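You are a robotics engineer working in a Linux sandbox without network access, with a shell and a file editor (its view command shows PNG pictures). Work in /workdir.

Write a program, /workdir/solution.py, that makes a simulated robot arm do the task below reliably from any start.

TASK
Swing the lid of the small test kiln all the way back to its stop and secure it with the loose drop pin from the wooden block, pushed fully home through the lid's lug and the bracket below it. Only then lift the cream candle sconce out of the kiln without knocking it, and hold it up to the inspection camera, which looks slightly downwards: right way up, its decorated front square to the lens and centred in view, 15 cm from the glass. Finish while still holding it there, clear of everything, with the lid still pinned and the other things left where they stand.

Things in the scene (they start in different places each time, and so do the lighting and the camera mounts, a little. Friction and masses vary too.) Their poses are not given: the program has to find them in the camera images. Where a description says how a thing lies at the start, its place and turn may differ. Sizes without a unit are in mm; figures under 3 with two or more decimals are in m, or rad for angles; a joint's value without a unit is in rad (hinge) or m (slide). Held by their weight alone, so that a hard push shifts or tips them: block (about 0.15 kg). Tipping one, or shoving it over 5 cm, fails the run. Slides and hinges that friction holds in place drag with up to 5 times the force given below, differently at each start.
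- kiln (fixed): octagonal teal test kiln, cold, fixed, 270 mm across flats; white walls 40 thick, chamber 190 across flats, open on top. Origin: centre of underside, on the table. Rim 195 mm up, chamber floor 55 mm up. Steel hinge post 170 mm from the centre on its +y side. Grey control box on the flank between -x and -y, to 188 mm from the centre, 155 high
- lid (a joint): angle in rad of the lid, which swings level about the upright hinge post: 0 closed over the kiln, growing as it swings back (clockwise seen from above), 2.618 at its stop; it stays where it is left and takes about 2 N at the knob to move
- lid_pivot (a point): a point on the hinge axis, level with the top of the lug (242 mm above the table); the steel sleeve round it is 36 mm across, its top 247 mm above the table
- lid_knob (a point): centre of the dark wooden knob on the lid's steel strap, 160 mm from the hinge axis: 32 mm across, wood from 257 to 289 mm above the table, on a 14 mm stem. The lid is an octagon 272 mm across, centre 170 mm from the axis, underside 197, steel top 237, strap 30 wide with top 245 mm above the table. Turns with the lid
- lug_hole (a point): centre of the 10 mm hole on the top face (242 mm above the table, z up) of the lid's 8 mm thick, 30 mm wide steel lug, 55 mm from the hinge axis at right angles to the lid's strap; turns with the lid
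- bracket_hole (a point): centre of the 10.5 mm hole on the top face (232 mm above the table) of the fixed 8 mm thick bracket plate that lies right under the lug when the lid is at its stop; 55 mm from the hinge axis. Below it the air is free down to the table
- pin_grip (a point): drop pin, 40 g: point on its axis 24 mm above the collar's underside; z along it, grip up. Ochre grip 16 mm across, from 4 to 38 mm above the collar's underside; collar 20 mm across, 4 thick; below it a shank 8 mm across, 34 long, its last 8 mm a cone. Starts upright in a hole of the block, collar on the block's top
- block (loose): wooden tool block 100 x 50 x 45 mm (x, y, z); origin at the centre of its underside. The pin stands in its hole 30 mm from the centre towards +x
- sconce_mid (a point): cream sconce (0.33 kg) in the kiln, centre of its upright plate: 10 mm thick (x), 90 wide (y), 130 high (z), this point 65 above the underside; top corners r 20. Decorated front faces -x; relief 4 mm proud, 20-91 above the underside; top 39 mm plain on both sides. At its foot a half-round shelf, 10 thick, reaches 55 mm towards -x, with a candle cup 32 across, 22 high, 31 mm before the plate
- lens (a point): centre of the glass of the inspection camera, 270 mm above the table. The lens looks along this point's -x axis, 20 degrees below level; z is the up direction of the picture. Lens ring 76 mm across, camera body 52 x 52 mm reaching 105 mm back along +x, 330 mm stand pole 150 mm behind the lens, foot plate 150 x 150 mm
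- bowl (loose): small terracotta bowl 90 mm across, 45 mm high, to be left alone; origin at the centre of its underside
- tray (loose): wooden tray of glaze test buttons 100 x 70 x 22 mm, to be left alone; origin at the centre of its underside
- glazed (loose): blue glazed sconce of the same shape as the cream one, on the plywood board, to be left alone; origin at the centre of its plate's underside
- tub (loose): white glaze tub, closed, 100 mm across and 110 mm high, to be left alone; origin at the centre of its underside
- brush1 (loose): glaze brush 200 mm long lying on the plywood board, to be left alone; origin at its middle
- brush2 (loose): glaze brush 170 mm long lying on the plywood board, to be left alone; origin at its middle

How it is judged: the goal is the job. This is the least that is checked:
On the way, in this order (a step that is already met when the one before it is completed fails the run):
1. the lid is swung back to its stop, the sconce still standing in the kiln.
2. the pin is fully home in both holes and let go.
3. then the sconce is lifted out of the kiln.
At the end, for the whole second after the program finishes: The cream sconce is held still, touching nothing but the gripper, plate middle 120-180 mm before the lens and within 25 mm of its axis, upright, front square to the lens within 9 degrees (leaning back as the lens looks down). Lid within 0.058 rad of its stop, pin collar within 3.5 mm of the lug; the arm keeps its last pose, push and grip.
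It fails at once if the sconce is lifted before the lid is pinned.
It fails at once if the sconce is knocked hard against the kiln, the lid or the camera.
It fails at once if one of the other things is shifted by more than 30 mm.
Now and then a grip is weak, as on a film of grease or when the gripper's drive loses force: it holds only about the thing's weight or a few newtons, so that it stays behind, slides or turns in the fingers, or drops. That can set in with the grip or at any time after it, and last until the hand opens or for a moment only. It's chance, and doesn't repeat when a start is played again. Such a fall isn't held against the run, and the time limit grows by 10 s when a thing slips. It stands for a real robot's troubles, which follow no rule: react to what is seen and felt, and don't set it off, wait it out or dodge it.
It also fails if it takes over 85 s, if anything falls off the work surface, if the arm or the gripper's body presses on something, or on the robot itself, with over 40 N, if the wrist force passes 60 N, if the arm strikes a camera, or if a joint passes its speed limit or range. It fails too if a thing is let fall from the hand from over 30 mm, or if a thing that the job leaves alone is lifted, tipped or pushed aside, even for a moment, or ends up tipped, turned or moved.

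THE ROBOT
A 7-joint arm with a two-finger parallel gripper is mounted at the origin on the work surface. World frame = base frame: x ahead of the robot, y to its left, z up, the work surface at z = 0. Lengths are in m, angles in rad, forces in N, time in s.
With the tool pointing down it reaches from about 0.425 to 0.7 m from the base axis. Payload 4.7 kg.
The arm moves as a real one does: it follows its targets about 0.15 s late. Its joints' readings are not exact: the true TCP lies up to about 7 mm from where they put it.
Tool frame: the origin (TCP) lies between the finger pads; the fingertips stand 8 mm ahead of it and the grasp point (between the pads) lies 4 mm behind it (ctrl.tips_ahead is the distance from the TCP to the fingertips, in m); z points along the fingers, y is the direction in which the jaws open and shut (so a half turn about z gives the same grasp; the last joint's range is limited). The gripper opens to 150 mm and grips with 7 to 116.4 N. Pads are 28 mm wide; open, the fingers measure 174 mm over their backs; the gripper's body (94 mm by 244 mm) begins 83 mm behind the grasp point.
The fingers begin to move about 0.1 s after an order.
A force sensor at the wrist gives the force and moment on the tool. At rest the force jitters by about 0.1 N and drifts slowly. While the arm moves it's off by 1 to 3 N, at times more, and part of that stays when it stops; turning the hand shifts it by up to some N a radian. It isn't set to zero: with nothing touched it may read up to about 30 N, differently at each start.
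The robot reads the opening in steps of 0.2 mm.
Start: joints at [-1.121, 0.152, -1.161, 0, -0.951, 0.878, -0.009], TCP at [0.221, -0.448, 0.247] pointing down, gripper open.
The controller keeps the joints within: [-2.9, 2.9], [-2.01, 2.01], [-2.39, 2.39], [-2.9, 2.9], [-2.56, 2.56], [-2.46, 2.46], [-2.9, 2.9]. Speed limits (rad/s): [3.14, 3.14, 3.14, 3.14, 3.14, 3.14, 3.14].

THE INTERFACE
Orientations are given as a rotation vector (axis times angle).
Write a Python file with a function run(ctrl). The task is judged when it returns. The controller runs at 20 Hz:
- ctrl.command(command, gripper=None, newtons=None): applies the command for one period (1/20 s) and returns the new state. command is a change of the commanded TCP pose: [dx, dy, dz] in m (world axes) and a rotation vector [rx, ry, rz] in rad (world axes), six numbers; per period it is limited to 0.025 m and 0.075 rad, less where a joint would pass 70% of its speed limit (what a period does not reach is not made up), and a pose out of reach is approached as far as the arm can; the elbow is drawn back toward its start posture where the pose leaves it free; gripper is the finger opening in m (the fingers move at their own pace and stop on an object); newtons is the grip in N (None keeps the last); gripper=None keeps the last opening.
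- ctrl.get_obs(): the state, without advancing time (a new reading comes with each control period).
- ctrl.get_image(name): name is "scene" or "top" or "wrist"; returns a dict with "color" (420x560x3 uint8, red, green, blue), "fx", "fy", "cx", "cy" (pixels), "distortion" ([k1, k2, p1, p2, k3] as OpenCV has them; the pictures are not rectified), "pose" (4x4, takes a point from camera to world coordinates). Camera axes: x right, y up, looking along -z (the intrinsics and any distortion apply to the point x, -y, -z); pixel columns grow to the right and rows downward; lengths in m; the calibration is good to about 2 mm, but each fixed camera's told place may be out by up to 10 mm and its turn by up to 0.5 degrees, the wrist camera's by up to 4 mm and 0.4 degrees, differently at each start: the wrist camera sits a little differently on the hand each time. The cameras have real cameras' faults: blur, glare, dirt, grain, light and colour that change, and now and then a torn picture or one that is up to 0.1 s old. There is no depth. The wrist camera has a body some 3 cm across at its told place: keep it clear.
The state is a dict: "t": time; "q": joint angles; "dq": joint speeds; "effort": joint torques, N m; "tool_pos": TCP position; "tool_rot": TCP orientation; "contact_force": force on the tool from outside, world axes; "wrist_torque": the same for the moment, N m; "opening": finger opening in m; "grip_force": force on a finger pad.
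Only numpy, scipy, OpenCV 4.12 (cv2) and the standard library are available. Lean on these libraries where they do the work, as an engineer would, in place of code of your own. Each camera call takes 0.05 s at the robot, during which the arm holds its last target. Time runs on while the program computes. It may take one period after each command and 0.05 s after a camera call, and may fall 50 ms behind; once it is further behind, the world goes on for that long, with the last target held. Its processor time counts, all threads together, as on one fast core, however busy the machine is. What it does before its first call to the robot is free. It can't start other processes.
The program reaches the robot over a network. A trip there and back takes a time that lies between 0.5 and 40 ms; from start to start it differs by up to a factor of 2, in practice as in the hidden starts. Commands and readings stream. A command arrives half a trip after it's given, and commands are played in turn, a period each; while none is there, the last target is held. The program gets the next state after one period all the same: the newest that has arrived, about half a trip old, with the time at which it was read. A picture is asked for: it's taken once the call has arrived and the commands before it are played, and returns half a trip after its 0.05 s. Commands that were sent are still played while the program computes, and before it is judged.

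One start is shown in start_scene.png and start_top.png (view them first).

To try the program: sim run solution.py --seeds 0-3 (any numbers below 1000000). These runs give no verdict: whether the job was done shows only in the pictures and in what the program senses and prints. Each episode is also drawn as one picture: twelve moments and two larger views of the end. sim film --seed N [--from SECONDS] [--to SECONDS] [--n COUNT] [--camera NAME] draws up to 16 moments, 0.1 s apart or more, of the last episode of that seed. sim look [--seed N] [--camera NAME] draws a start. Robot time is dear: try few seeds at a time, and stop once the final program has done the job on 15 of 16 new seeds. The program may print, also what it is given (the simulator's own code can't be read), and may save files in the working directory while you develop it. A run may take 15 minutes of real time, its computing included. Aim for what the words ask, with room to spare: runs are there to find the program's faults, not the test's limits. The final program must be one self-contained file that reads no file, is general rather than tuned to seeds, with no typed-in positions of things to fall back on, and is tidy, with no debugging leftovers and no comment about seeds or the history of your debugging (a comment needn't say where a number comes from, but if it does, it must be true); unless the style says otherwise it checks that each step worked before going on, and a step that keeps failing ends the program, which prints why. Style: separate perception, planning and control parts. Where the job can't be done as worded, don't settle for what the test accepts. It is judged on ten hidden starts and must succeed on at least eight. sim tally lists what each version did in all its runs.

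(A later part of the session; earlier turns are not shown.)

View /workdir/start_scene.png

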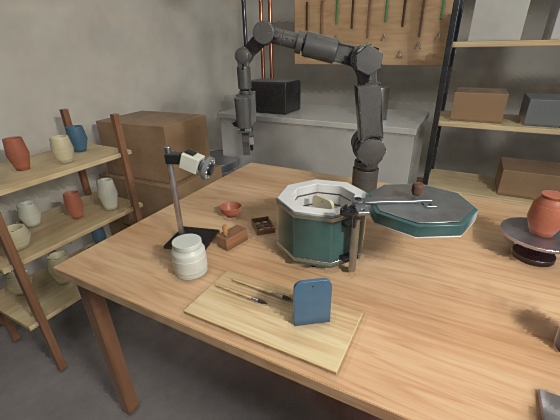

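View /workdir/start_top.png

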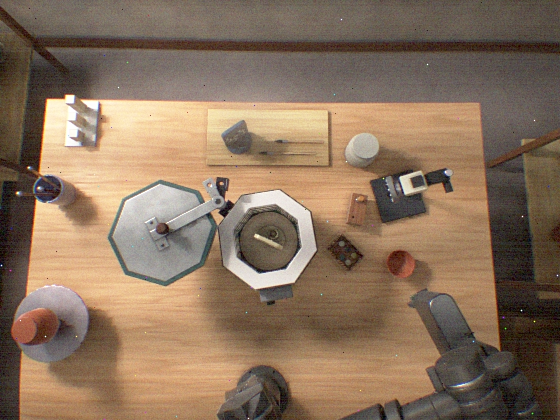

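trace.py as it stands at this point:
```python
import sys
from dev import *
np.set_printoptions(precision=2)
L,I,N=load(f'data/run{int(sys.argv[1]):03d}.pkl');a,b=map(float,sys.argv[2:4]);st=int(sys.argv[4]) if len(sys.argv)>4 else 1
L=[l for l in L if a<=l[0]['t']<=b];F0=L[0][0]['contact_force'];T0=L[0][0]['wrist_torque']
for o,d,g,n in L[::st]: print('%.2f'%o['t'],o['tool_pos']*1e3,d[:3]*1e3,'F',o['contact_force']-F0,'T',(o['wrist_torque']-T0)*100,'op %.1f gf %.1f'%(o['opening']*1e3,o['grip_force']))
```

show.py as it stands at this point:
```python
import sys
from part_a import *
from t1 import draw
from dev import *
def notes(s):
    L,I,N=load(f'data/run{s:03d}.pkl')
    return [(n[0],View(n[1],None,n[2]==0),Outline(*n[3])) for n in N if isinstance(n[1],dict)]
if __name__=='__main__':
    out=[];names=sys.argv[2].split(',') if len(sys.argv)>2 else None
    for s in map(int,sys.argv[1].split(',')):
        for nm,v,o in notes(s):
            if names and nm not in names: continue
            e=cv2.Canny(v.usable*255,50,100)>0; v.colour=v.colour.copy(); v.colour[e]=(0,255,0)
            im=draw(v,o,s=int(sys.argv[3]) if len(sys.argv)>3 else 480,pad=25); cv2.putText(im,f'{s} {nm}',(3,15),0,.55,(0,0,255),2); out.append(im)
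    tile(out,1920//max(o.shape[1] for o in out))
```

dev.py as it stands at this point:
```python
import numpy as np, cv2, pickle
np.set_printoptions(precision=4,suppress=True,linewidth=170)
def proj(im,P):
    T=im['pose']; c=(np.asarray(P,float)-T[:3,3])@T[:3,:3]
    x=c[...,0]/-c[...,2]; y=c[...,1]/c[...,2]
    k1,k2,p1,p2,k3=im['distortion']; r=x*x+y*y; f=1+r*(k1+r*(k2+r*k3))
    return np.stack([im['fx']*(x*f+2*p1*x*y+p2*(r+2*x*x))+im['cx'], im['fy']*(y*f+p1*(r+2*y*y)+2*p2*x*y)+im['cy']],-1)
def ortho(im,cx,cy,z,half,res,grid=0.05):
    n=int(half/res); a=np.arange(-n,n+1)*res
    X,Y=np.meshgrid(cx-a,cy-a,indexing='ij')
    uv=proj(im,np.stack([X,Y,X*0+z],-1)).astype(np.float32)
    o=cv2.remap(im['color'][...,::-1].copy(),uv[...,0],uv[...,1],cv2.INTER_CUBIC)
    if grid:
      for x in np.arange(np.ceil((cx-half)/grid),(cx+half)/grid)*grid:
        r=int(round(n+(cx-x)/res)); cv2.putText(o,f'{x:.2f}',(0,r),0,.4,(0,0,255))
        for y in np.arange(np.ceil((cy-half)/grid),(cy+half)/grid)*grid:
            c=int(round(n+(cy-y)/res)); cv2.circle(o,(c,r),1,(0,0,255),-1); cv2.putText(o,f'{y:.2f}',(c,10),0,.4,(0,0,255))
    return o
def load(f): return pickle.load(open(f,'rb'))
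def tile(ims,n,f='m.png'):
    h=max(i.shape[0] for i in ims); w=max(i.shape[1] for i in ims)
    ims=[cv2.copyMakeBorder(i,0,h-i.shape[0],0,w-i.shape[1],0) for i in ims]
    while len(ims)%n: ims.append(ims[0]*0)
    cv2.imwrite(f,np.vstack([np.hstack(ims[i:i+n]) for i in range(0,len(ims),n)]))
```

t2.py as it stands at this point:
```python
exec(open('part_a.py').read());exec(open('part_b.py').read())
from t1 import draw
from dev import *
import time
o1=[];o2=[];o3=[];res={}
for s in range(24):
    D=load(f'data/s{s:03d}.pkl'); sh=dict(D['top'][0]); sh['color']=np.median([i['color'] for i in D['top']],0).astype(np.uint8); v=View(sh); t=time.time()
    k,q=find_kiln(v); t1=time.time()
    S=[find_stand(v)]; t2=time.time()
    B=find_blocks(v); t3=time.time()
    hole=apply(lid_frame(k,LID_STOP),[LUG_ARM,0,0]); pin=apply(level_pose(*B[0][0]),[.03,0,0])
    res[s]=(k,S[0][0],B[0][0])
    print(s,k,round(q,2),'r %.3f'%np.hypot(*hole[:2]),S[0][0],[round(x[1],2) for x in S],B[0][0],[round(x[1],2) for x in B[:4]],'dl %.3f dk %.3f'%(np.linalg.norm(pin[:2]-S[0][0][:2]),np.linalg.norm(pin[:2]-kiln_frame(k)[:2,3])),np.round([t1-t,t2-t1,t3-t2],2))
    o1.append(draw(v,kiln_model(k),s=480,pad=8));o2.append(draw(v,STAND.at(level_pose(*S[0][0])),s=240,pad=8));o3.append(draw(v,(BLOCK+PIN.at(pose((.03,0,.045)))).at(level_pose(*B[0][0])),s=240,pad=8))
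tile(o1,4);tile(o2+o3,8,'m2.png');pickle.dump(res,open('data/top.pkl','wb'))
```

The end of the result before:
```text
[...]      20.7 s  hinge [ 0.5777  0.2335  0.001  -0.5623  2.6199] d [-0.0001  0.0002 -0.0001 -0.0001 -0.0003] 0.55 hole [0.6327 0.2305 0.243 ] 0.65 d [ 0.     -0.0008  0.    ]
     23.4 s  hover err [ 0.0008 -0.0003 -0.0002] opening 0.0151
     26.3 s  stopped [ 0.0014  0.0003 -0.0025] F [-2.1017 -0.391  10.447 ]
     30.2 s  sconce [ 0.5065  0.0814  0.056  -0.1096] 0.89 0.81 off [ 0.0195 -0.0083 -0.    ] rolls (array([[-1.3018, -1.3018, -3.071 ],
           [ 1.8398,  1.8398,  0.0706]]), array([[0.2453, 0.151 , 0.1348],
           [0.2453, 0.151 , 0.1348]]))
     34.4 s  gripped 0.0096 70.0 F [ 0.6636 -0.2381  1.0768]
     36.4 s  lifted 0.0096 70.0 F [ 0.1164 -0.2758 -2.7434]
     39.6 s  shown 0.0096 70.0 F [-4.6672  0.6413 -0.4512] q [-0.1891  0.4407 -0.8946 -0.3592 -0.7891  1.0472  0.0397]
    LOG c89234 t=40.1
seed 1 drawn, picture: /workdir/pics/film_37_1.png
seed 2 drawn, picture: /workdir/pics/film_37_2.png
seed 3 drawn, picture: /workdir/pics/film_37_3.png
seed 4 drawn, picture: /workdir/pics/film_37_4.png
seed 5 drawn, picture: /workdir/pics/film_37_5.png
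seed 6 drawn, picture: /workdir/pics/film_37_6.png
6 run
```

```bash
cd /workdir; python3 trace.py 2 37.0 40; python3 trace.py 3 37.0 39.9 2;  python3 trace.py 2 15.1 20 4; python3 show.py 1,2,3,4,5,6 stand,block,home,sconce,lift 380
```

View /workdir/m.png

```text
37.00 [422.23 -92.64 180.76] [ 0.    0.   -3.13] F [0. 0. 0.] T [0. 0. 0.] op 44.0 gf 0.0
37.05 [422.05 -92.59 176.03] [ 0.    0.   -1.88] F [ 0.39  0.29 -0.26] T [ 0.56  1.3  -0.59] op 44.0 gf 0.0
37.10 [421.91 -92.56 172.01] [ 0.    0.   -0.81] F [ 0.5  -0.98 -0.2 ] T [ 0.2   1.19 -0.79] op 44.0 gf 0.0
37.15 [421.86 -92.55 168.96] [ 0.    0.   -0.18] F [ 0.5  -0.82 -1.24] T [ 0.59  1.55 -0.08] op 44.0 gf 0.0
37.20 [421.88 -92.56 166.98] [ 0.  0. -0.] F [-0.52 -1.13 -0.81] T [0.42 2.08 0.8 ] op 44.0 gf 0.0
37.25 [422.01 -92.59 165.94] [0. 0. 0.] F [-0.29 -0.48 -0.42] T [-0.06  1.19 -0.8 ] op 44.0 gf 0.0
37.30 [422.19 -92.63 165.49] [0. 0. 0.] F [-0.21 -0.68  0.14] T [-0.13  1.27 -1.51] op 44.0 gf 0.0
37.35 [422.32 -92.66 165.31] [0. 0. 0.] F [-0.32 -0.07  0.51] T [ 0.32  0.6  -0.33] op 44.0 gf 0.0
37.40 [422.37 -92.67 165.23] [0. 0. 0.] F [-0.34 -0.07  0.31] T [-0.06  1.34  0.1 ] op 44.0 gf 0.0
37.45 [422.37 -92.67 165.17] [0. 0. 0.] F [-0.33 -0.33  0.48] T [ 0.79  1.3  -1.29] op 44.0 gf 0.0
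37.50 [422.36 -92.67 165.14] [0. 0. 0.] F [-0.22 -0.49  0.29] T [-0.23  1.36 -0.68] op 44.0 gf 0.0
37.55 [422.36 -92.67 165.11] [0. 0. 0.] F [-0.32 -0.3   0.48] T [ 0.27  1.14 -1.1 ] op 41.5 gf 0.0
37.60 [422.35 -92.67 165.08] [0. 0. 0.] F [-0.12 -0.45  0.26] T [ 0.18  1.04 -0.36] op 33.5 gf 0.0
37.65 [422.35 -92.67 165.06] [0. 0. 0.] F [-0.22 -0.46  0.3 ] T [ 0.    1.74 -0.25] op 23.7 gf 0.0
37.70 [422.35 -92.67 165.04] [0. 0. 0.] F [-0.26 -0.57  0.4 ] T [-0.1   1.45 -0.6 ] op 13.1 gf 0.0
37.75 [422.39 -92.66 165.03] [0. 0. 0.] F [-0.04 -0.05  0.51] T [-1.24  2.08 -0.2 ] op 9.6 gf 70.0
37.80 [422.38 -92.66 165.03] [0. 0. 0.] F [-0.1  -0.54  0.91] T [-5.04  2.1  -0.92] op 9.6 gf 70.0
37.85 [422.37 -92.67 165.03] [0. 0. 0.] F [-0.12 -0.45  0.87] T [-2.14  2.46 -0.59] op 9.6 gf 70.0
37.90 [422.42 -92.64 165.03] [0. 0. 0.] F [ 0.3  -0.04  1.2 ] T [ 5.34 -3.83 -0.55] op 9.8 gf 39.3
37.95 [422.4  -92.65 165.02] [ 0.   -0.    0.22] F [-0.38 -0.3   0.95] T [ 3.8  -3.49 -0.4 ] op 10.0 gf 13.1
38.00 [422.42 -92.64 165.02] [0.   0.   0.97] F [-0.18 -0.14  0.88] T [ 1.95 -3.27 -1.08] op 10.0 gf 11.3
38.05 [422.41 -92.65 165.02] [0.   0.   2.25] F [ 0.01 -0.29  0.93] T [ 4.68 -3.19 -0.24] op 10.0 gf 11.1
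38.10 [422.41 -92.64 165.02] [0.   0.   3.75] F [-0.08 -0.37  0.67] T [ 3.32 -3.14 -0.4 ] op 10.0 gf 11.1
38.15 [422.41 -92.64 165.02] [0.   0.   5.03] F [ 0.17 -0.46  1.02] T [ 1.68 -5.19 -0.77] op 10.0 gf 11.1
38.20 [422.34 -92.61 165.2 ] [0.   0.   5.78] F [-0.12 -0.13 -2.67] T [ 5.83 -7.4  -0.79] op 10.0 gf 11.1
38.25 [422.13 -92.29 167.59] [0. 0. 6.] F [-0.99 -1.14 -2.33] T [-2.63 -0.99 -0.84] op 10.0 gf 11.1
38.30 [421.9  -92.11 172.72] [0. 0. 6.] F [-2.2  -0.69 -1.66] T [ 8.77  0.49 -1.02] op 10.0 gf 11.1
38.35 [422.25 -92.22 178.44] [0. 0. 6.] F [-0.03 -0.42 -0.19] T [ 3.65 -3.85 -0.98] op 10.0 gf 11.1
38.40 [422.42 -92.23 184.45] [0. 0. 6.] F [ 0.12 -0.92 -0.91] T [ 6.26 -3.07 -1.  ] op 9.8 gf 11.1
38.45 [422.56 -92.3  190.82] [0. 0. 6.] F [ 0.58 -1.05 -0.86] T [ 0.74 -2.04 -1.14] op 6.7 gf 0.0
38.50 [422.74 -92.35 197.69] [0. 0. 6.] F [-0.94 -0.44 -0.09] T [-0.08  1.38 -1.67] op 2.4 gf 0.0
38.55 [422.94 -92.39 204.47] [0. 0. 6.] F [-0.29 -0.14 -0.02] T [ 0.57 -0.54 -0.55] op 0.7 gf 0.0
38.60 [422.92 -92.39 210.99] [0. 0. 6.] F [-0.09  0.4   0.7 ] T [-0.09  0.55 -0.31] op 0.5 gf 0.0
38.65 [422.84 -92.37 217.36] [0. 0. 6.] F [-0.17  0.14 -0.26] T [ 0.31  1.91 -1.29] op 0.5 gf 0.0
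38.70 [422.78 -92.36 223.65] [0. 0. 6.] F [-1.02 -0.7  -0.03] T [0.46 1.58 0.32] op 0.5 gf 0.0
38.75 [422.7  -92.34 229.95] [0. 0. 6.] F [-1.14 -0.08 -0.77] T [ 0.96  1.45 -0.34] op 0.5 gf 0.0
38.80 [422.62 -92.33 236.38] [0. 0. 6.] F [-0.46  0.18 -1.23] T [ 0.45  1.39 -0.72] op 0.5 gf 0.0
38.85 [422.61 -92.32 242.89] [0. 0. 6.] F [-0.32 -1.16 -0.6 ] T [0.49 1.55 0.58] op 0.5 gf 0.0
38.90 [422.59 -92.32 249.48] [0. 0. 6.] F [-0.87 -0.53  0.02] T [0.24 1.46 0.17] op 0.5 gf 0.0
38.95 [422.56 -92.31 256.15] [0. 0. 6.] F [ 0.22 -1.46  0.27] T [0.92 1.46 0.04] op 0.5 gf 0.0
39.00 [422.47 -92.29 262.84] [0. 0. 6.] F [-0.78 -0.58  0.48] T [ 0.98  3.03 -0.07] op 0.5 gf 0.0
39.05 [422.42 -92.29 269.1 ] [0. 0. 6.] F [-0.85 -1.62  0.48] T [0.31 2.61 0.17] op 0.5 gf 0.0
39.10 [422.34 -92.26 275.11] [0. 0. 6.] F [ 0.08 -1.03 -0.87] T [ 0.36  2.23 -0.45] op 0.5 gf 0.0
39.15 [422.27 -92.25 281.15] [0. 0. 6.] F [-0.1  -0.46 -0.32] T [ 1.69  1.95 -0.73] op 0.5 gf 0.0
39.20 [422.24 -92.24 287.19] [0. 0. 6.] F [-0.6  -0.7   0.19] T [ 0.9   2.29 -0.89] op 0.5 gf 0.0
39.25 [422.2  -92.24 293.21] [0. 0. 6.] F [-0.95 -0.8   0.33] T [ 1.01  3.01 -0.47] op 0.5 gf 0.0
39.30 [422.16 -92.23 299.22] [0.   0.   5.89] F [-0.55 -1.01 -0.28] T [ 1.32  2.3  -0.52] op 0.5 gf 0.0
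39.35 [422.12 -92.23 305.23] [0.   0.   5.41] F [ 0.52 -1.09  0.56] T [ 1.17  2.37 -0.35] op 0.5 gf 0.0
39.40 [422.11 -92.22 311.2 ] [0.   0.   4.39] F [-0.36 -0.41  0.43] T [1.53 1.81 0.29] op 0.5 gf 0.0
39.45 [422.14 -92.24 316.95] [0. 0. 3.] F [ 0.45 -0.43  0.56] T [ 1.42  0.98 -0.68] op 0.5 gf 0.0
39.50 [422.2  -92.25 322.15] [0.   0.   1.61] F [-0.82 -0.96  0.95] T [1.61 1.91 0.19] op 0.5 gf 0.0
39.55 [422.26 -92.27 326.25] [0.   0.   0.59] F [-0.15 -0.61  0.84] T [ 1.57  3.21 -0.11] op 0.5 gf 0.0
39.60 [422.31 -92.28 328.78] [0.   0.   0.11] F [-1.   -0.87  1.22] T [1.01 1.4  0.19] op 0.5 gf 0.0
39.65 [422.24 -92.27 330.01] [0. 0. 0.] F [-0.25 -0.93  1.05] T [ 0.55  1.8  -0.17] op 0.5 gf 0.0
39.70 [422.15 -92.24 330.41] [0. 0. 0.] F [-0.45 -0.77  0.5 ] T [ 0.47  1.48 -0.18] op 0.5 gf 0.0
39.75 [422.08 -92.23 330.39] [0. 0. 0.] F [-0.06 -0.81  0.32] T [ 0.89  1.55 -0.64] op 0.5 gf 0.0
39.80 [422.05 -92.22 330.24] [0. 0. 0.] F [-0.59 -0.85  0.29] T [ 1.21  1.29 -0.96] op 0.5 gf 0.0
39.85 [422.06 -92.22 330.1 ] [0. 0. 0.] F [-0.41 -0.69 -0.03] T [ 0.93  0.98 -0.66] op 0.5 gf 0.0
39.90 [422.09 -92.23 330.  ] [0. 0. 0.] F [-0.69 -0.47 -0.  ] T [ 0.44  0.59 -0.65] op 0.5 gf 0.0
37.02 [507.48  91.19 172.81] [ 0.    0.   -0.81] F [0. 0. 0.] T [0. 0. 0.] op 44.0 gf 0.0
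37.12 [507.33  91.16 167.67] [ 0.  0. -0.] F [ 0.62  0.05 -0.41] T [-1.6  -0.    0.46] op 44.0 gf 0.0
37.22 [507.63  91.21 166.2 ] [0. 0. 0.] F [0.01 0.14 0.57] T [-1.46 -0.99  1.46] op 44.0 gf 0.0
37.32 [507.8   91.23 165.93] [0. 0. 0.] F [0.13 0.36 1.07] T [-2.01 -0.43  0.54] op 44.0 gf 0.0
37.42 [507.83  91.24 165.84] [0. 0. 0.] F [-0.22  0.12  1.04] T [-1.3  -0.87  1.01] op 44.0 gf 0.0
37.52 [507.85  91.25 165.81] [0. 0. 0.] F [ 0.09 -0.04  0.94] T [-1.24  0.11  0.73] op 33.5 gf 0.0
37.62 [507.88  91.26 165.79] [0. 0. 0.] F [ 0.08 -0.06  0.8 ] T [-1.24  0.39  1.21] op 13.1 gf 0.0
37.72 [507.97  91.22 165.78] [0. 0. 0.] F [ 0.29 -0.27  0.45] T [ 4.08 -1.74 -0.74] op 9.6 gf 70.0
37.82 [507.98  91.22 165.78] [0. 0. 0.] F [ 0.23 -0.05  0.62] T [ 2.28  0.47 -0.73] op 9.6 gf 70.0
37.92 [507.98  91.22 165.78] [0.   0.   0.97] F [ 0.2  -0.08  0.37] T [ 4.1  -0.53 -0.94] op 9.6 gf 70.0
38.02 [507.98  91.22 165.77] [0.   0.   3.75] F [ 0.29 -0.35  0.62] T [3.15 0.34 0.09] op 9.6 gf 70.0
38.12 [507.73  91.23 165.91] [0.   0.   5.78] F [ 1.47  1.17 -5.32] T [  6.85 -35.31   0.78] op 9.6 gf 70.0
38.22 [503.36  90.46 172.41] [0. 0. 6.] F [-0.24 -0.37 -4.5 ] T [-2.58  2.28  1.12] op 9.6 gf 70.0
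38.32 [503.82  90.53 184.4 ] [0. 0. 6.] F [-0.37  0.47 -3.65] T [-3.12 -4.92  1.47] op 9.6 gf 70.0
38.42 [508.39  91.32 197.41] [0. 0. 6.] F [-0.2   0.84 -3.49] T [-3.05 -6.07  0.38] op 9.6 gf 70.0
38.52 [509.11  91.44 210.16] [0. 0. 6.] F [ 0.08  0.18 -2.2 ] T [-4.25 -3.62  0.43] op 9.6 gf 70.0
38.62 [507.3   91.13 223.31] [0. 0. 6.] F [-0.37 -0.71 -2.3 ] T [-4.59  0.82  1.38] op 9.6 gf 70.0
38.72 [507.12  91.1  236.3 ] [0. 0. 6.] F [ 0.19  0.32 -3.71] T [-4.67 -1.85  1.43] op 9.6 gf 70.0
38.82 [507.39  91.15 249.82] [0. 0. 6.] F [-0.71  0.44 -3.66] T [-4.09 -2.41  1.23] op 9.6 gf 70.0
38.92 [507.22  91.12 263.58] [0. 0. 6.] F [-1.79 -0.53 -4.07] T [-3.93 -0.15  1.04] op 9.6 gf 70.0
39.02 [507.09  91.1  276.68] [0. 0. 6.] F [ 0.03 -0.19 -3.01] T [-4.64 -0.61  1.12] op 9.6 gf 70.0
39.12 [506.86  91.06 288.66] [0. 0. 6.] F [-0.17  0.41 -3.41] T [-5.06  1.2   1.94] op 9.6 gf 70.0
39.22 [506.8   91.05 300.74] [0.   0.   5.89] F [ 0.49  0.34 -3.46] T [-5.1  -0.13  1.53] op 9.6 gf 70.0
39.32 [506.73  91.04 312.72] [0.   0.   4.39] F [-0.33  0.16 -3.97] T [-4.02  0.19  1.5 ] op 9.6 gf 70.0
39.42 [506.77  91.04 323.7 ] [0.   0.   1.61] F [-0.49 -0.07 -2.5 ] T [-4.32 -0.44  0.57] op 9.6 gf 70.0
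39.52 [506.76  91.04 330.36] [0.   0.   0.11] F [-0.54 -0.17 -1.96] T [-4.77  0.44  0.49] op 9.6 gf 70.0
39.62 [506.65  91.03 331.46] [0. 0. 0.] F [-0.44  0.05 -2.56] T [-4.1  -0.73  0.89] op 9.6 gf 70.0
39.72 [506.57  91.02 330.95] [0. 0. 0.] F [-0.61 -0.32 -3.22] T [-4.7  -2.48  1.  ] op 9.6 gf 70.0
39.82 [506.58  91.02 330.57] [0. 0. 0.] F [-0.57  0.14 -2.91] T [-3.18 -1.79  1.63] op 9.6 gf 70.0
15.13 [ 597.65 -235.6   128.42] [0. 0. 0.] F [0. 0. 0.] T [0. 0. 0.] op 40.0 gf 0.0
15.60 [ 597.49 -235.23  126.86] [ 8.17 -1.08 -3.31] F [-0.56 -0.67  2.02] T [-4.55  1.34 -0.69] op 40.0 gf 0.0
15.80 [ 620.25 -237.59  113.86] [10.9  -1.43 -4.42] F [-0.13  1.03  2.33] T [-1.82  5.93 -0.78] op 40.0 gf 0.0
16.00 [ 663.63 -242.93   94.04] [ 0.29 -0.04 -0.12] F [ 1.68 -1.4  -1.2 ] T [ -3.73 -18.28  -1.  ] op 40.0 gf 0.0
16.20 [ 673.87 -240.15   93.27] [0. 0. 0.] F [ 0.75 -0.41 -0.34] T [-0.95 -3.6  -1.9 ] op 40.0 gf 0.0
16.40 [ 676.33 -238.82   96.33] [0. 0. 0.] F [ 1.1   0.63 -0.53] T [ 8.01 -4.13 -0.83] op 40.0 gf 0.0
16.60 [ 674.67 -244.4    96.83] [0. 0. 0.] F [ 0.05 -0.28 -0.02] T [-1.35 -0.93 -0.59] op 40.0 gf 0.0
16.80 [ 673.56 -247.78   96.94] [0. 0. 0.] F [-0.02 -0.53 -0.37] T [-1.97 -0.56 -1.17] op 40.0 gf 0.0
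17.00 [ 673.28 -248.93   97.03] [0. 0. 0.] F [ 0.3  -0.71 -0.35] T [-1.66 -0.04 -0.72] op 40.0 gf 0.0
17.20 [ 673.61 -248.44   97.11] [0. 0. 0.] F [ 0.17 -0.38 -0.47] T [-2.39 -1.39  0.03] op 40.0 gf 0.0
17.40 [ 674.66 -245.54   97.11] [0. 0. 0.] F [ 0.14  0.01 -0.39] T [-1.02 -1.06 -0.91] op 40.0 gf 0.0
17.60 [ 676.06 -241.69   97.1 ] [0. 0. 0.] F [ 0.81 -0.31  0.04] T [-0.13 -1.22 -1.16] op 40.0 gf 0.0
17.80 [ 676.93 -240.19   97.21] [0. 0. 0.] F [ 0.59 -0.39  0.14] T [-1.25 -4.33 -1.  ] op 40.0 gf 0.0
18.00 [ 675.29 -239.53   95.78] [0. 0. 0.] F [ 0.58 -0.19 -0.32] T [-1.2  -2.25 -0.11] op 40.0 gf 0.0
18.20 [ 675.21 -239.87   96.78] [0. 0. 0.] F [ 0.61 -0.05  0.27] T [ 0.63 -3.24 -1.05] op 40.0 gf 0.0
18.40 [ 674.74 -241.23   97.08] [0. 0. 0.] F [ 0.39  0.19 -0.08] T [-2.36 -1.23  0.01] op 40.0 gf 0.0
18.60 [ 674.6  -241.8    97.16] [-0.66 -3.45  0.21] F [ 0.3   0.25 -0.4 ] T [-0.99 -2.14 -0.08] op 40.0 gf 0.0
18.80 [ 674.37 -243.     97.09] [ 0.   0.  -2.5] F [0.75 0.4  0.41] T [-0.66 -3.25 -0.45] op 40.0 gf 0.0
19.00 [ 673.99 -244.95   90.12] [-0.  0. -4.] F [ 0.39  0.12 -0.7 ] T [-2.51 -1.55  0.4 ] op 40.0 gf 0.0
19.20 [ 674.65 -245.61   77.81] [ 0.    0.   -2.25] F [-0.15 -0.43 -0.19] T [-0.67 -0.69 -1.09] op 40.0 gf 0.0
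19.40 [ 673.84 -245.39   65.7 ] [0. 0. 0.] F [ 0.24 -0.24 -1.16] T [-0.45 -0.32 -1.11] op 40.0 gf 0.0
19.60 [ 674.12 -245.25   63.36] [0. 0. 0.] F [ 0.19  0.08 -0.22] T [ 2.08 -2.21 -0.26] op 40.0 gf 0.0
19.80 [ 674.46 -245.18   62.65] [0. 0. 0.] F [ 0.15 -0.12 -0.06] T [-0.9  -0.48 -1.32] op 40.0 gf 0.0
20.00 [ 674.62 -245.2    62.4 ] [0. 0. 0.] F [ 0.33  0.01 -0.33] T [-1.99  0.22  0.  ] op 15.1 gf 40.0
```

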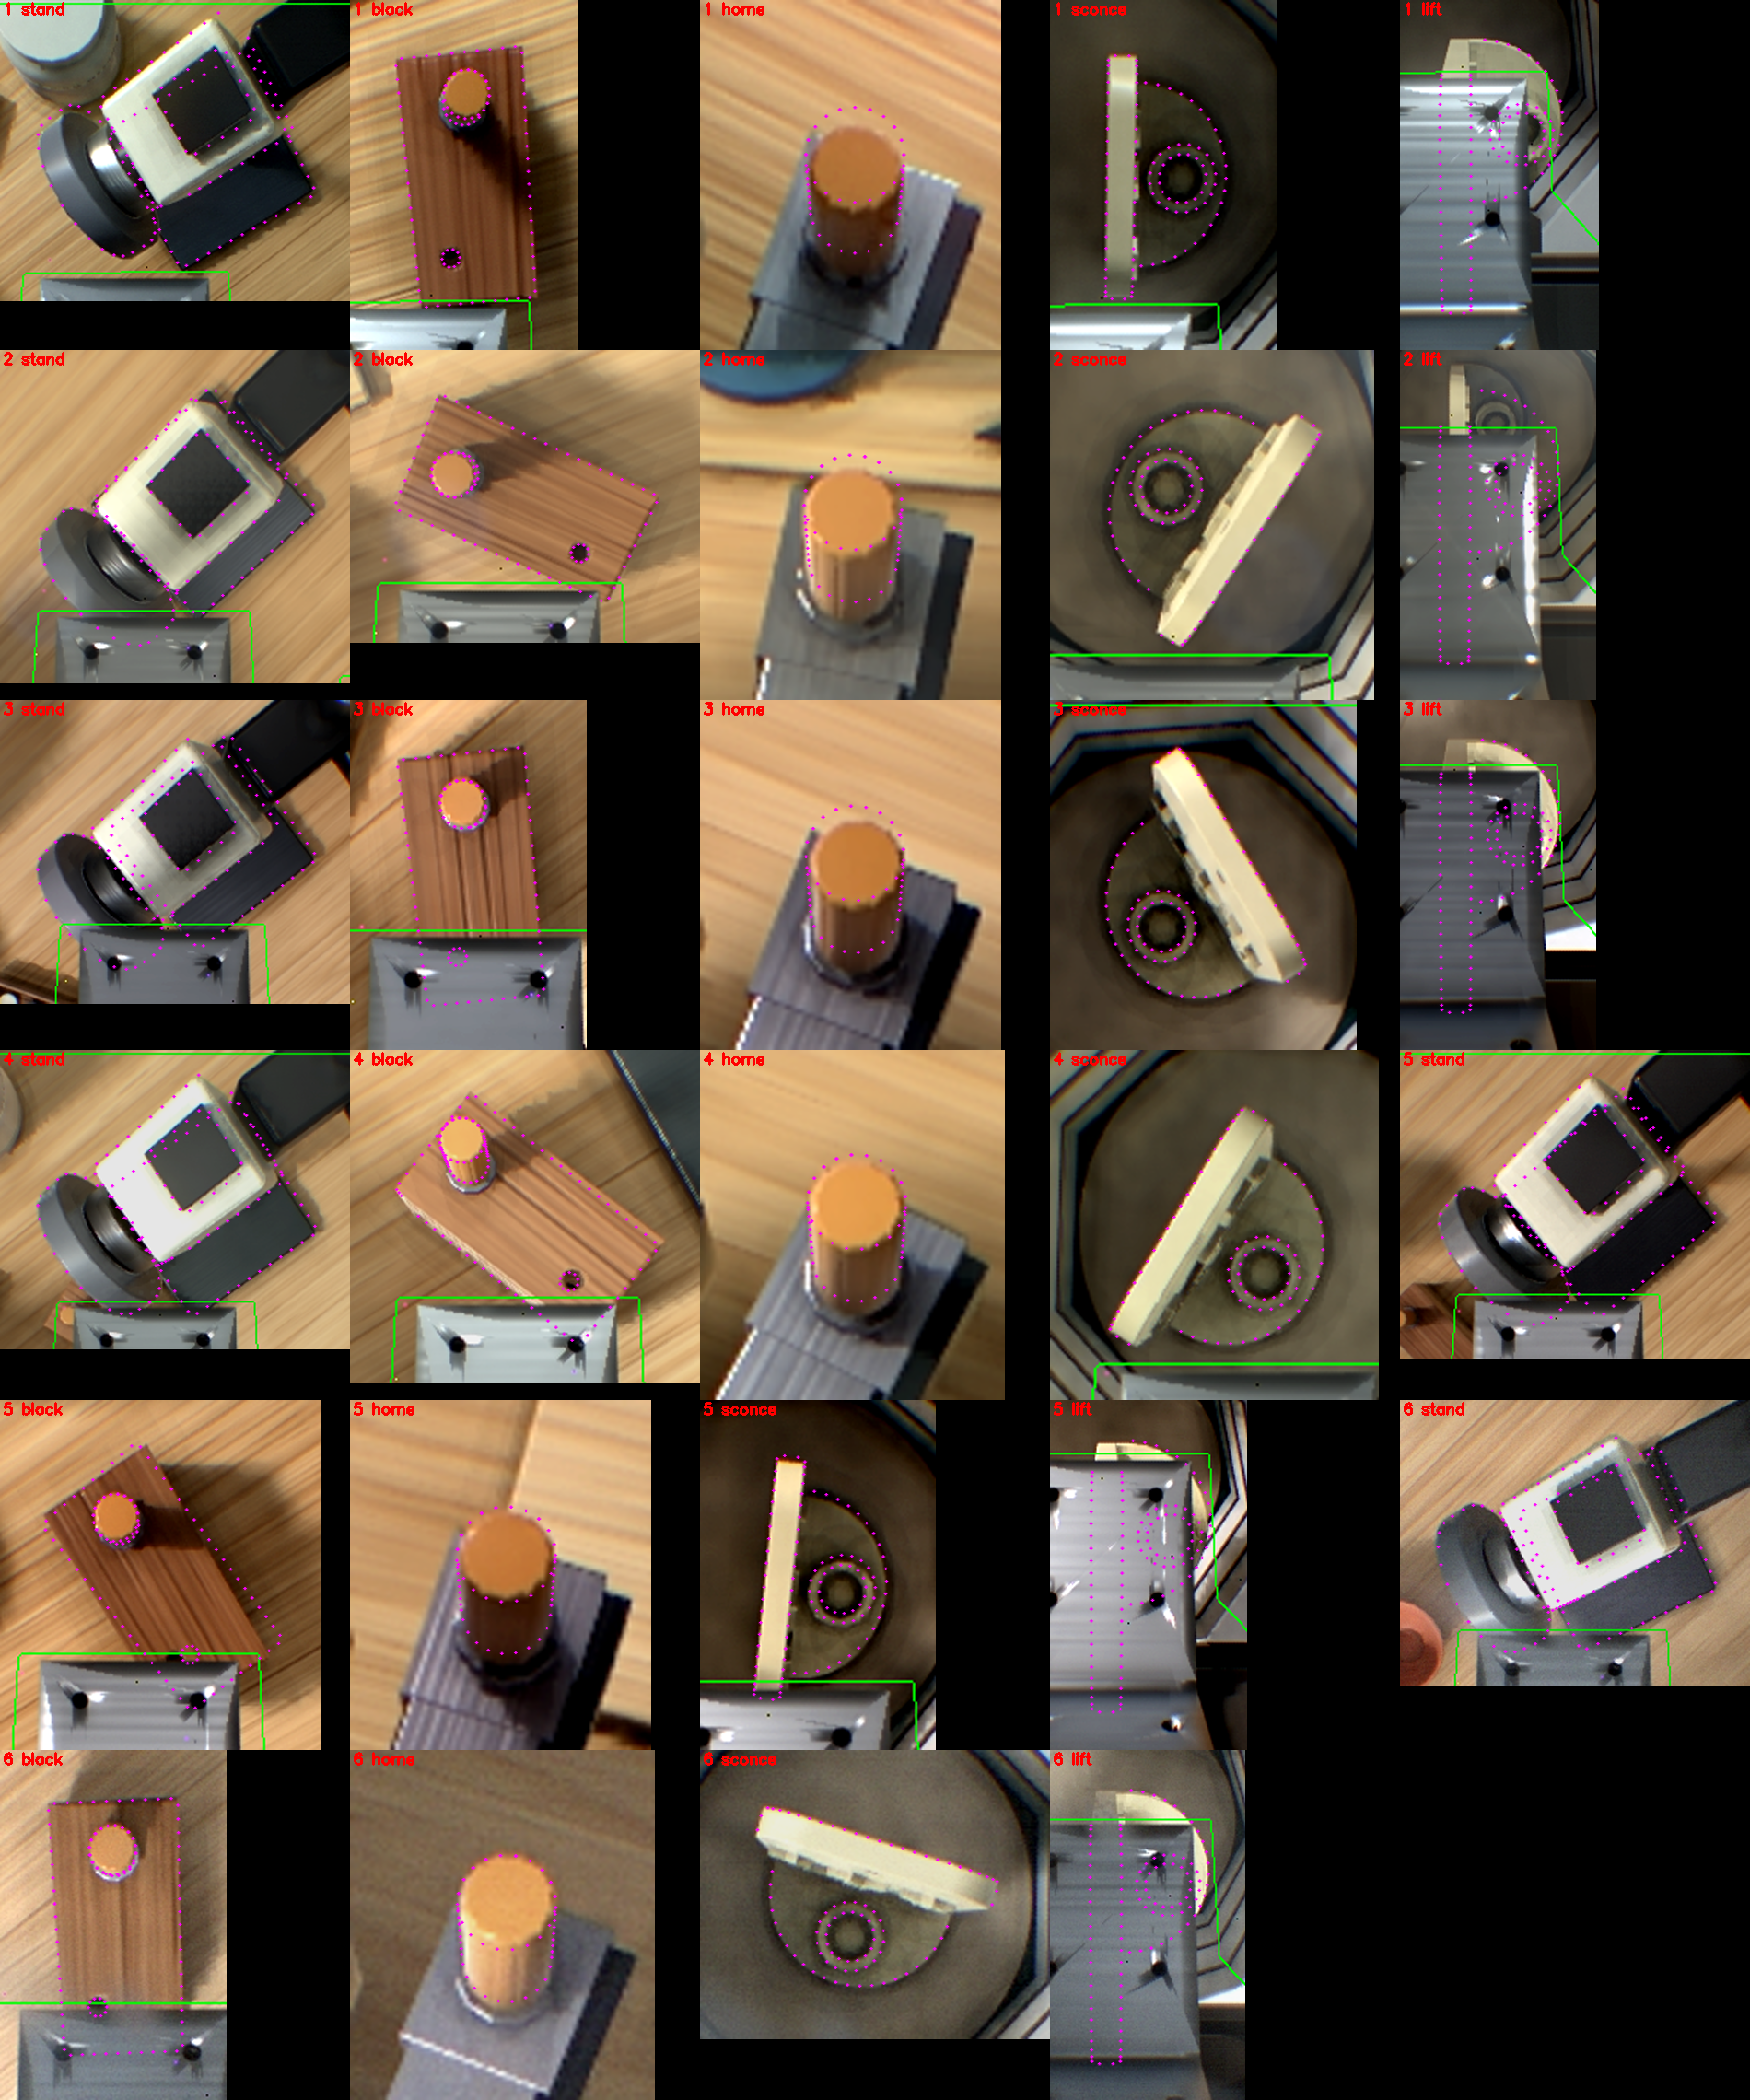

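```bash
cd /workdir; python3 trace.py 2 15.9 18.7 | cut -c1-60; cat > t4.py <<'E'
exec(open('part_a.py').read());exec(open('part_b.py').read())
from show import notes,draw
from dev import *
import re
# per-part signed residuals (mm) of the hinge model
def parts(ls,rs,ri,tip,sl,post,hole,kr,sw):
    tipc=[[0.041,-0.015],[tip,-0.015],[tip,0.015],[0.041,0.015]]
    lid=(marking(tipc,LUG_TOP,EITHER,.004,False)+marking(arc(hole,(LUG_ARM,0),count=20),LUG_TOP,EITHER,.004)
      +marking(arc(sl,(0,0),np.pi,1.8*np.pi,12),.247,BRIGHT,.004,False)+marking(arc(post),.248,EITHER,.004)
      +marking(octagon(ls,(0,.17)),.237,BRIGHT,.012)+prism(arc(kr,(0,KNOB_ARM)),.259,.287,DARK,.006)
      +edge((sw,.02,.245),(sw,.14,.245),X,EITHER,.006)+edge((-sw,.02,.245),(-sw,.14,.245),-X,EITHER,.006))
    return lid
Vs=[];P=[]
top=load('data/top.pkl')
for s in range(7):
    h=top[s][0]
    vs=[v for n,v,o in notes(s) if n=='hinge'][:2]
    a,_=locate_kiln(vs[0],h); b,_=locate_kiln(vs[1],a); Vs.append(vs); P.append(np.r_[b,a[4]])
def sized(o,k,c=(0,0)):
    p=o.points.copy(); p[:,:2]=(p[:,:2]-c)*k+c; return Outline(p,o.vectors,o.tone)
lidoct=marking(octagon(.252,(0,.17)),.237,BRIGHT,.012); rest=LID[np.array([np.min(np.linalg.norm(lidoct.points-p,axis=1))>1e-9 for p in LID.points])]
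ro=marking(octagon(.27),RIM_TOP,BRIGHT,.012);ri=marking(octagon(.19),RIM_TOP,DARK,.012)
def model(p,k,g):
    f=lid_frame(p,p[5] if k==0 else p[4])
    return (rest+sized(lidoct,1+g[0],(0,.17))).at(f)+(sized(ro,1+g[1])+sized(ri,1+g[2])).at(kiln_frame(p))
x=np.r_[np.ravel(P),0,0,0]
for r in (5,4,3,2,2):
    M=[[v.edges_near(model(x[6*i:6*i+6],k,x[-3:]),r) for k,v in enumerate(vs)] for i,vs in enumerate(Vs)]
    def res(x): return np.concatenate([c*np.sum((v.project(model(x[6*i:6*i+6],k,x[-3:]).points[ix])-f)*a,1) for i,vs in enumerate(Vs) for k,(v,(ix,f,a,c)) in enumerate(zip(vs,M[i]))])
    x=least_squares(res,x,loss='cauchy',f_scale=.3*r,x_scale=.001,max_nfev=6).x
print(x[:-3].reshape(-1,6),(1+x[-3:])*[.252,.27,.19])
# stand
Vs=[[v for n,v,o in notes(s) if n in('stand','top')] for s in range(7)]
lens=lens_frame((0,0,0,0)); ax=lens@pose(rotation=np.c_[Y,Z,X])
def stand(g):
    return (prism(arc(.038,count=24),g[0],g[1],EITHER,.1).at(ax)+prism(octagon(1)*0+np.array([(1,-.85),(1,.85),(.85,1),(-.85,1),(-1,.85),(-1,-.85),(-.85,-1),(.85,-1)])*g[8],g[2],g[3],BRIGHT,.0085).at(ax)
     +marking(rectangle(g[4],g[5],-g[6],g[6]),.027,DARK,.0062).at(lens)+prism(rectangle(g[7]-.075,g[7]+.075,-.075,.075),0,.01,DARK,.0125))
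g=np.array([.008,.022,.042,.103,.066,.097,.015,.11,.026])
from functools import lru_cache
st=lru_cache(50)(lambda g:stand(np.array(g)))
P=[[top[s][1],locate(Vs[s][1],STAND,top[s][1],.03,.08,.003)[0]] for s in range(7)]
x=np.r_[np.ravel(P),g];x0=x.copy()
def mod(x,i,k): return st(tuple(x[-9:])).at(level_pose(*x[8*i+4*k:8*i+4*k+4]))
for r in (5,4,3,2,2):
    M=[[v.edges_near(mod(x,i,k),r if k else 2) for k,v in enumerate(vs)] for i,vs in enumerate(Vs)]
    def res(x): return np.concatenate([c*np.sum((v.project(mod(x,i,k).points[ix])-f)*a,1) for i,vs in enumerate(Vs) for k,(v,(ix,f,a,c)) in enumerate(zip(vs,M[i]))]+[x[2:-9:4]/.004,[(x[-9]-.008)*1e4]])
    try: x=least_squares(res,x,loss='cauchy',f_scale=.3*r,x_scale=.001,max_nfev=6).x
    except Exception as e: print(e)
print(x[:-9].reshape(-1,8),x[-9:])
tile([draw(Vs[i][1],mod(x,i,1),s=480) for i in range(7)],4)
E
python3 t4.py
```

View /workdir/m.png

```text
15.90 [ 644.59 -240.84  102.89] [ 3.8  -0.5  -1.54] F [0. 0.
15.95 [ 656.62 -242.66   97.64] [ 1.44 -0.19 -0.58] F [ 5.37
16.00 [ 663.63 -242.93   94.04] [ 0.29 -0.04 -0.12] F [ 0.13
16.05 [ 667.82 -242.46   91.87] [0. 0. 0.] F [-0.13 -1.53 -0
16.10 [ 670.51 -241.71   91.07] [0. 0. 0.] F [-0.75 -0.84 -0
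16.15 [ 672.2  -240.84   91.74] [0. 0. 0.] F [-1.41 -1.46 -0
16.20 [ 673.87 -240.15   93.27] [0. 0. 0.] F [-0.8 -1.5  0. 
16.25 [ 675.22 -239.52   94.73] [0. 0. 0.] F [-0.79 -1.5   0
16.30 [ 676.04 -238.85   95.66] [0. 0. 0.] F [-0.63 -1.08  0
16.35 [ 676.47 -238.24   96.1 ] [0. 0. 0.] F [-0.25  0.09  0
16.40 [ 676.33 -238.82   96.33] [0. 0. 0.] F [-0.45 -0.46 -0
16.45 [ 675.89 -240.35   96.52] [0. 0. 0.] F [-1.24 -1.29 -0
16.50 [ 675.47 -241.85   96.68] [0. 0. 0.] F [-0.69 -1.73  0
16.55 [ 675.06 -243.2    96.78] [0. 0. 0.] F [-0.84 -1.64  0
16.60 [ 674.67 -244.4    96.83] [0. 0. 0.] F [-1.5  -1.37  0
16.65 [ 674.31 -245.46   96.86] [0. 0. 0.] F [-1.25 -1.41  0
16.70 [ 674.   -246.37   96.88] [0. 0. 0.] F [-1.49 -1.26  0
16.75 [ 673.75 -247.14   96.91] [0. 0. 0.] F [-1.54 -1.64  0
16.80 [ 673.56 -247.78   96.94] [0. 0. 0.] F [-1.57 -1.62 -0
16.85 [ 673.41 -248.28   96.96] [0. 0. 0.] F [-1.26 -1.7   0
16.90 [ 673.32 -248.64   96.98] [0. 0. 0.] F [-1.49 -1.7   0
16.95 [ 673.27 -248.86   97.01] [0. 0. 0.] F [-1.3  -1.65  0
17.00 [ 673.28 -248.93   97.03] [0. 0. 0.] F [-1.24 -1.8  -0
17.05 [ 673.34 -248.89   97.05] [0. 0. 0.] F [-1.3  -1.46  0
17.10 [ 673.38 -248.86   97.07] [0. 0. 0.] F [-1.32 -1.44 -0
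17.15 [ 673.48 -248.72   97.09] [0.57 3.7  0.29] F [-1.56 -1
17.20 [ 673.61 -248.44   97.11] [0. 0. 0.] F [-1.38 -1.47 -0
17.25 [ 673.76 -248.01   97.1 ] [0. 0. 0.] F [-1.25 -1.35 -0
17.30 [ 673.97 -247.43   97.1 ] [0. 0. 0.] F [-1.38 -1.38  0
17.35 [ 674.24 -246.7    97.1 ] [0. 0. 0.] F [-1.51 -1.14  0
17.40 [ 674.66 -245.54   97.11] [0. 0. 0.] F [-1.41 -1.08 -0
17.45 [ 675.09 -244.36   97.1 ] [0. 0. 0.] F [-0.94 -0.9  -0
17.50 [ 675.46 -243.33   97.1 ] [0. 0. 0.] F [-0.81 -1.42 -0
17.55 [ 675.78 -242.44   97.1 ] [0. 0. 0.] F [-1.17 -1.02  0
17.60 [ 676.06 -241.69   97.1 ] [0. 0. 0.] F [-0.74 -1.4   0
17.65 [ 676.27 -241.07   97.1 ] [0. 0. 0.] F [-0.99 -1.47  0
17.70 [ 676.51 -240.62   97.14] [0. 0. 0.] F [-1.12 -1.39 -0
17.75 [ 676.8  -240.36   97.21] [0. 0. 0.] F [-1.31 -1.2  -0
17.80 [ 676.93 -240.19   97.21] [0. 0. 0.] F [-0.96 -1.48  0
17.85 [ 676.7  -240.04   96.85] [0. 0. 0.] F [-0.88 -1.34  0
17.90 [ 675.98 -239.85   96.27] [0. 0. 0.] F [-1.74 -1.35 -0
17.95 [ 675.46 -239.66   95.93] [0. 0. 0.] F [-1.63 -1.42 -0
18.00 [ 675.29 -239.53   95.78] [0. 0. 0.] F [-0.97 -1.28  0
18.05 [ 675.07 -239.5    95.83] [0. 0. 0.] F [-1.17 -1.26  0
18.10 [ 675.08 -239.53   96.16] [0. 0. 0.] F [-1.16 -1.01  0
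18.15 [ 675.1  -239.6    96.52] [0. 0. 0.] F [-1.23 -0.99  0
18.20 [ 675.21 -239.87   96.78] [0. 0. 0.] F [-0.94 -1.14  0
18.25 [ 675.11 -240.22   96.93] [0. 0. 0.] F [-0.95 -0.81  0
18.30 [ 674.96 -240.63   97.01] [0. 0. 0.] F [-1.16 -0.85  0
18.35 [ 674.82 -240.97   97.05] [0. 0. 0.] F [-0.9  -1.19  0
18.40 [ 674.74 -241.23   97.08] [0. 0. 0.] F [-1.16 -0.9   0
18.45 [ 674.68 -241.44   97.11] [0. 0. 0.] F [-1.17 -0.85  0
18.50 [ 674.64 -241.61   97.14] [0. 0. 0.] F [-1.39 -0.53  0
18.55 [ 674.61 -241.72   97.15] [0. 0. 0.] F [-1.47 -0.68 -0
18.60 [ 674.6  -241.8    97.16] [-0.66 -3.45  0.21] F [-1.25
18.65 [ 674.6  -241.89   97.16] [ 0.    0.   -0.15] F [-1.24
18.70 [ 674.63 -242.14   97.21] [ 0.    0.   -0.65] F [-1.18
[[ 0.6198  0.2313 -0.0024 -0.6568  2.6146  2.0454]
 [ 0.4824  0.2683 -0.0015 -0.3944  2.6122  2.0456]
 [ 0.5422  0.0599 -0.0025 -0.6363  2.6141  1.8963]
 [ 0.5594  0.2532 -0.002  -0.5028  2.6075  2.1414]
 [ 0.6042  0.2591 -0.0029 -0.6338  2.6216  2.2322]
 [ 0.6014  0.1742 -0.0018 -0.5831  2.6112  1.7702]
 [ 0.5786  0.2323 -0.0016 -0.5571  2.6149  2.1234]] [0.2477 0.2679 0.1891]
index 288 is out of bounds for axis 0 with size 288
index 288 is out of bounds for axis 0 with size 288
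index 288 is out of bounds for axis 0 with size 288
index 288 is out of bounds for axis 0 with size 288
index 288 is out of bounds for axis 0 with size 288
[[ 0.5508 -0.4239 -0.0005 -1.3647  0.5477 -0.4214 -0.006  -1.3651]
 [ 0.5486 -0.3722 -0.0002 -1.6806  0.559  -0.3873 -0.0024 -1.7237]
 [ 0.4988 -0.4592 -0.0007 -1.6112  0.4909 -0.4559 -0.0081 -1.6184]
 [ 0.572  -0.4437 -0.0008 -1.6089  0.5725 -0.4314 -0.0058 -1.6276]
 [ 0.509  -0.3429 -0.0009 -1.6194  0.5199 -0.3434 -0.0066 -1.6314]
 [ 0.5286 -0.4398 -0.0001 -1.6096  0.5345 -0.4403 -0.0068 -1.6145]
 [ 0.4985 -0.4059 -0.0003 -1.8537  0.5011 -0.3992 -0.009  -1.8895]] [0.008 0.022 0.042 0.103 0.066 0.097 0.015 0.11  0.026]
```

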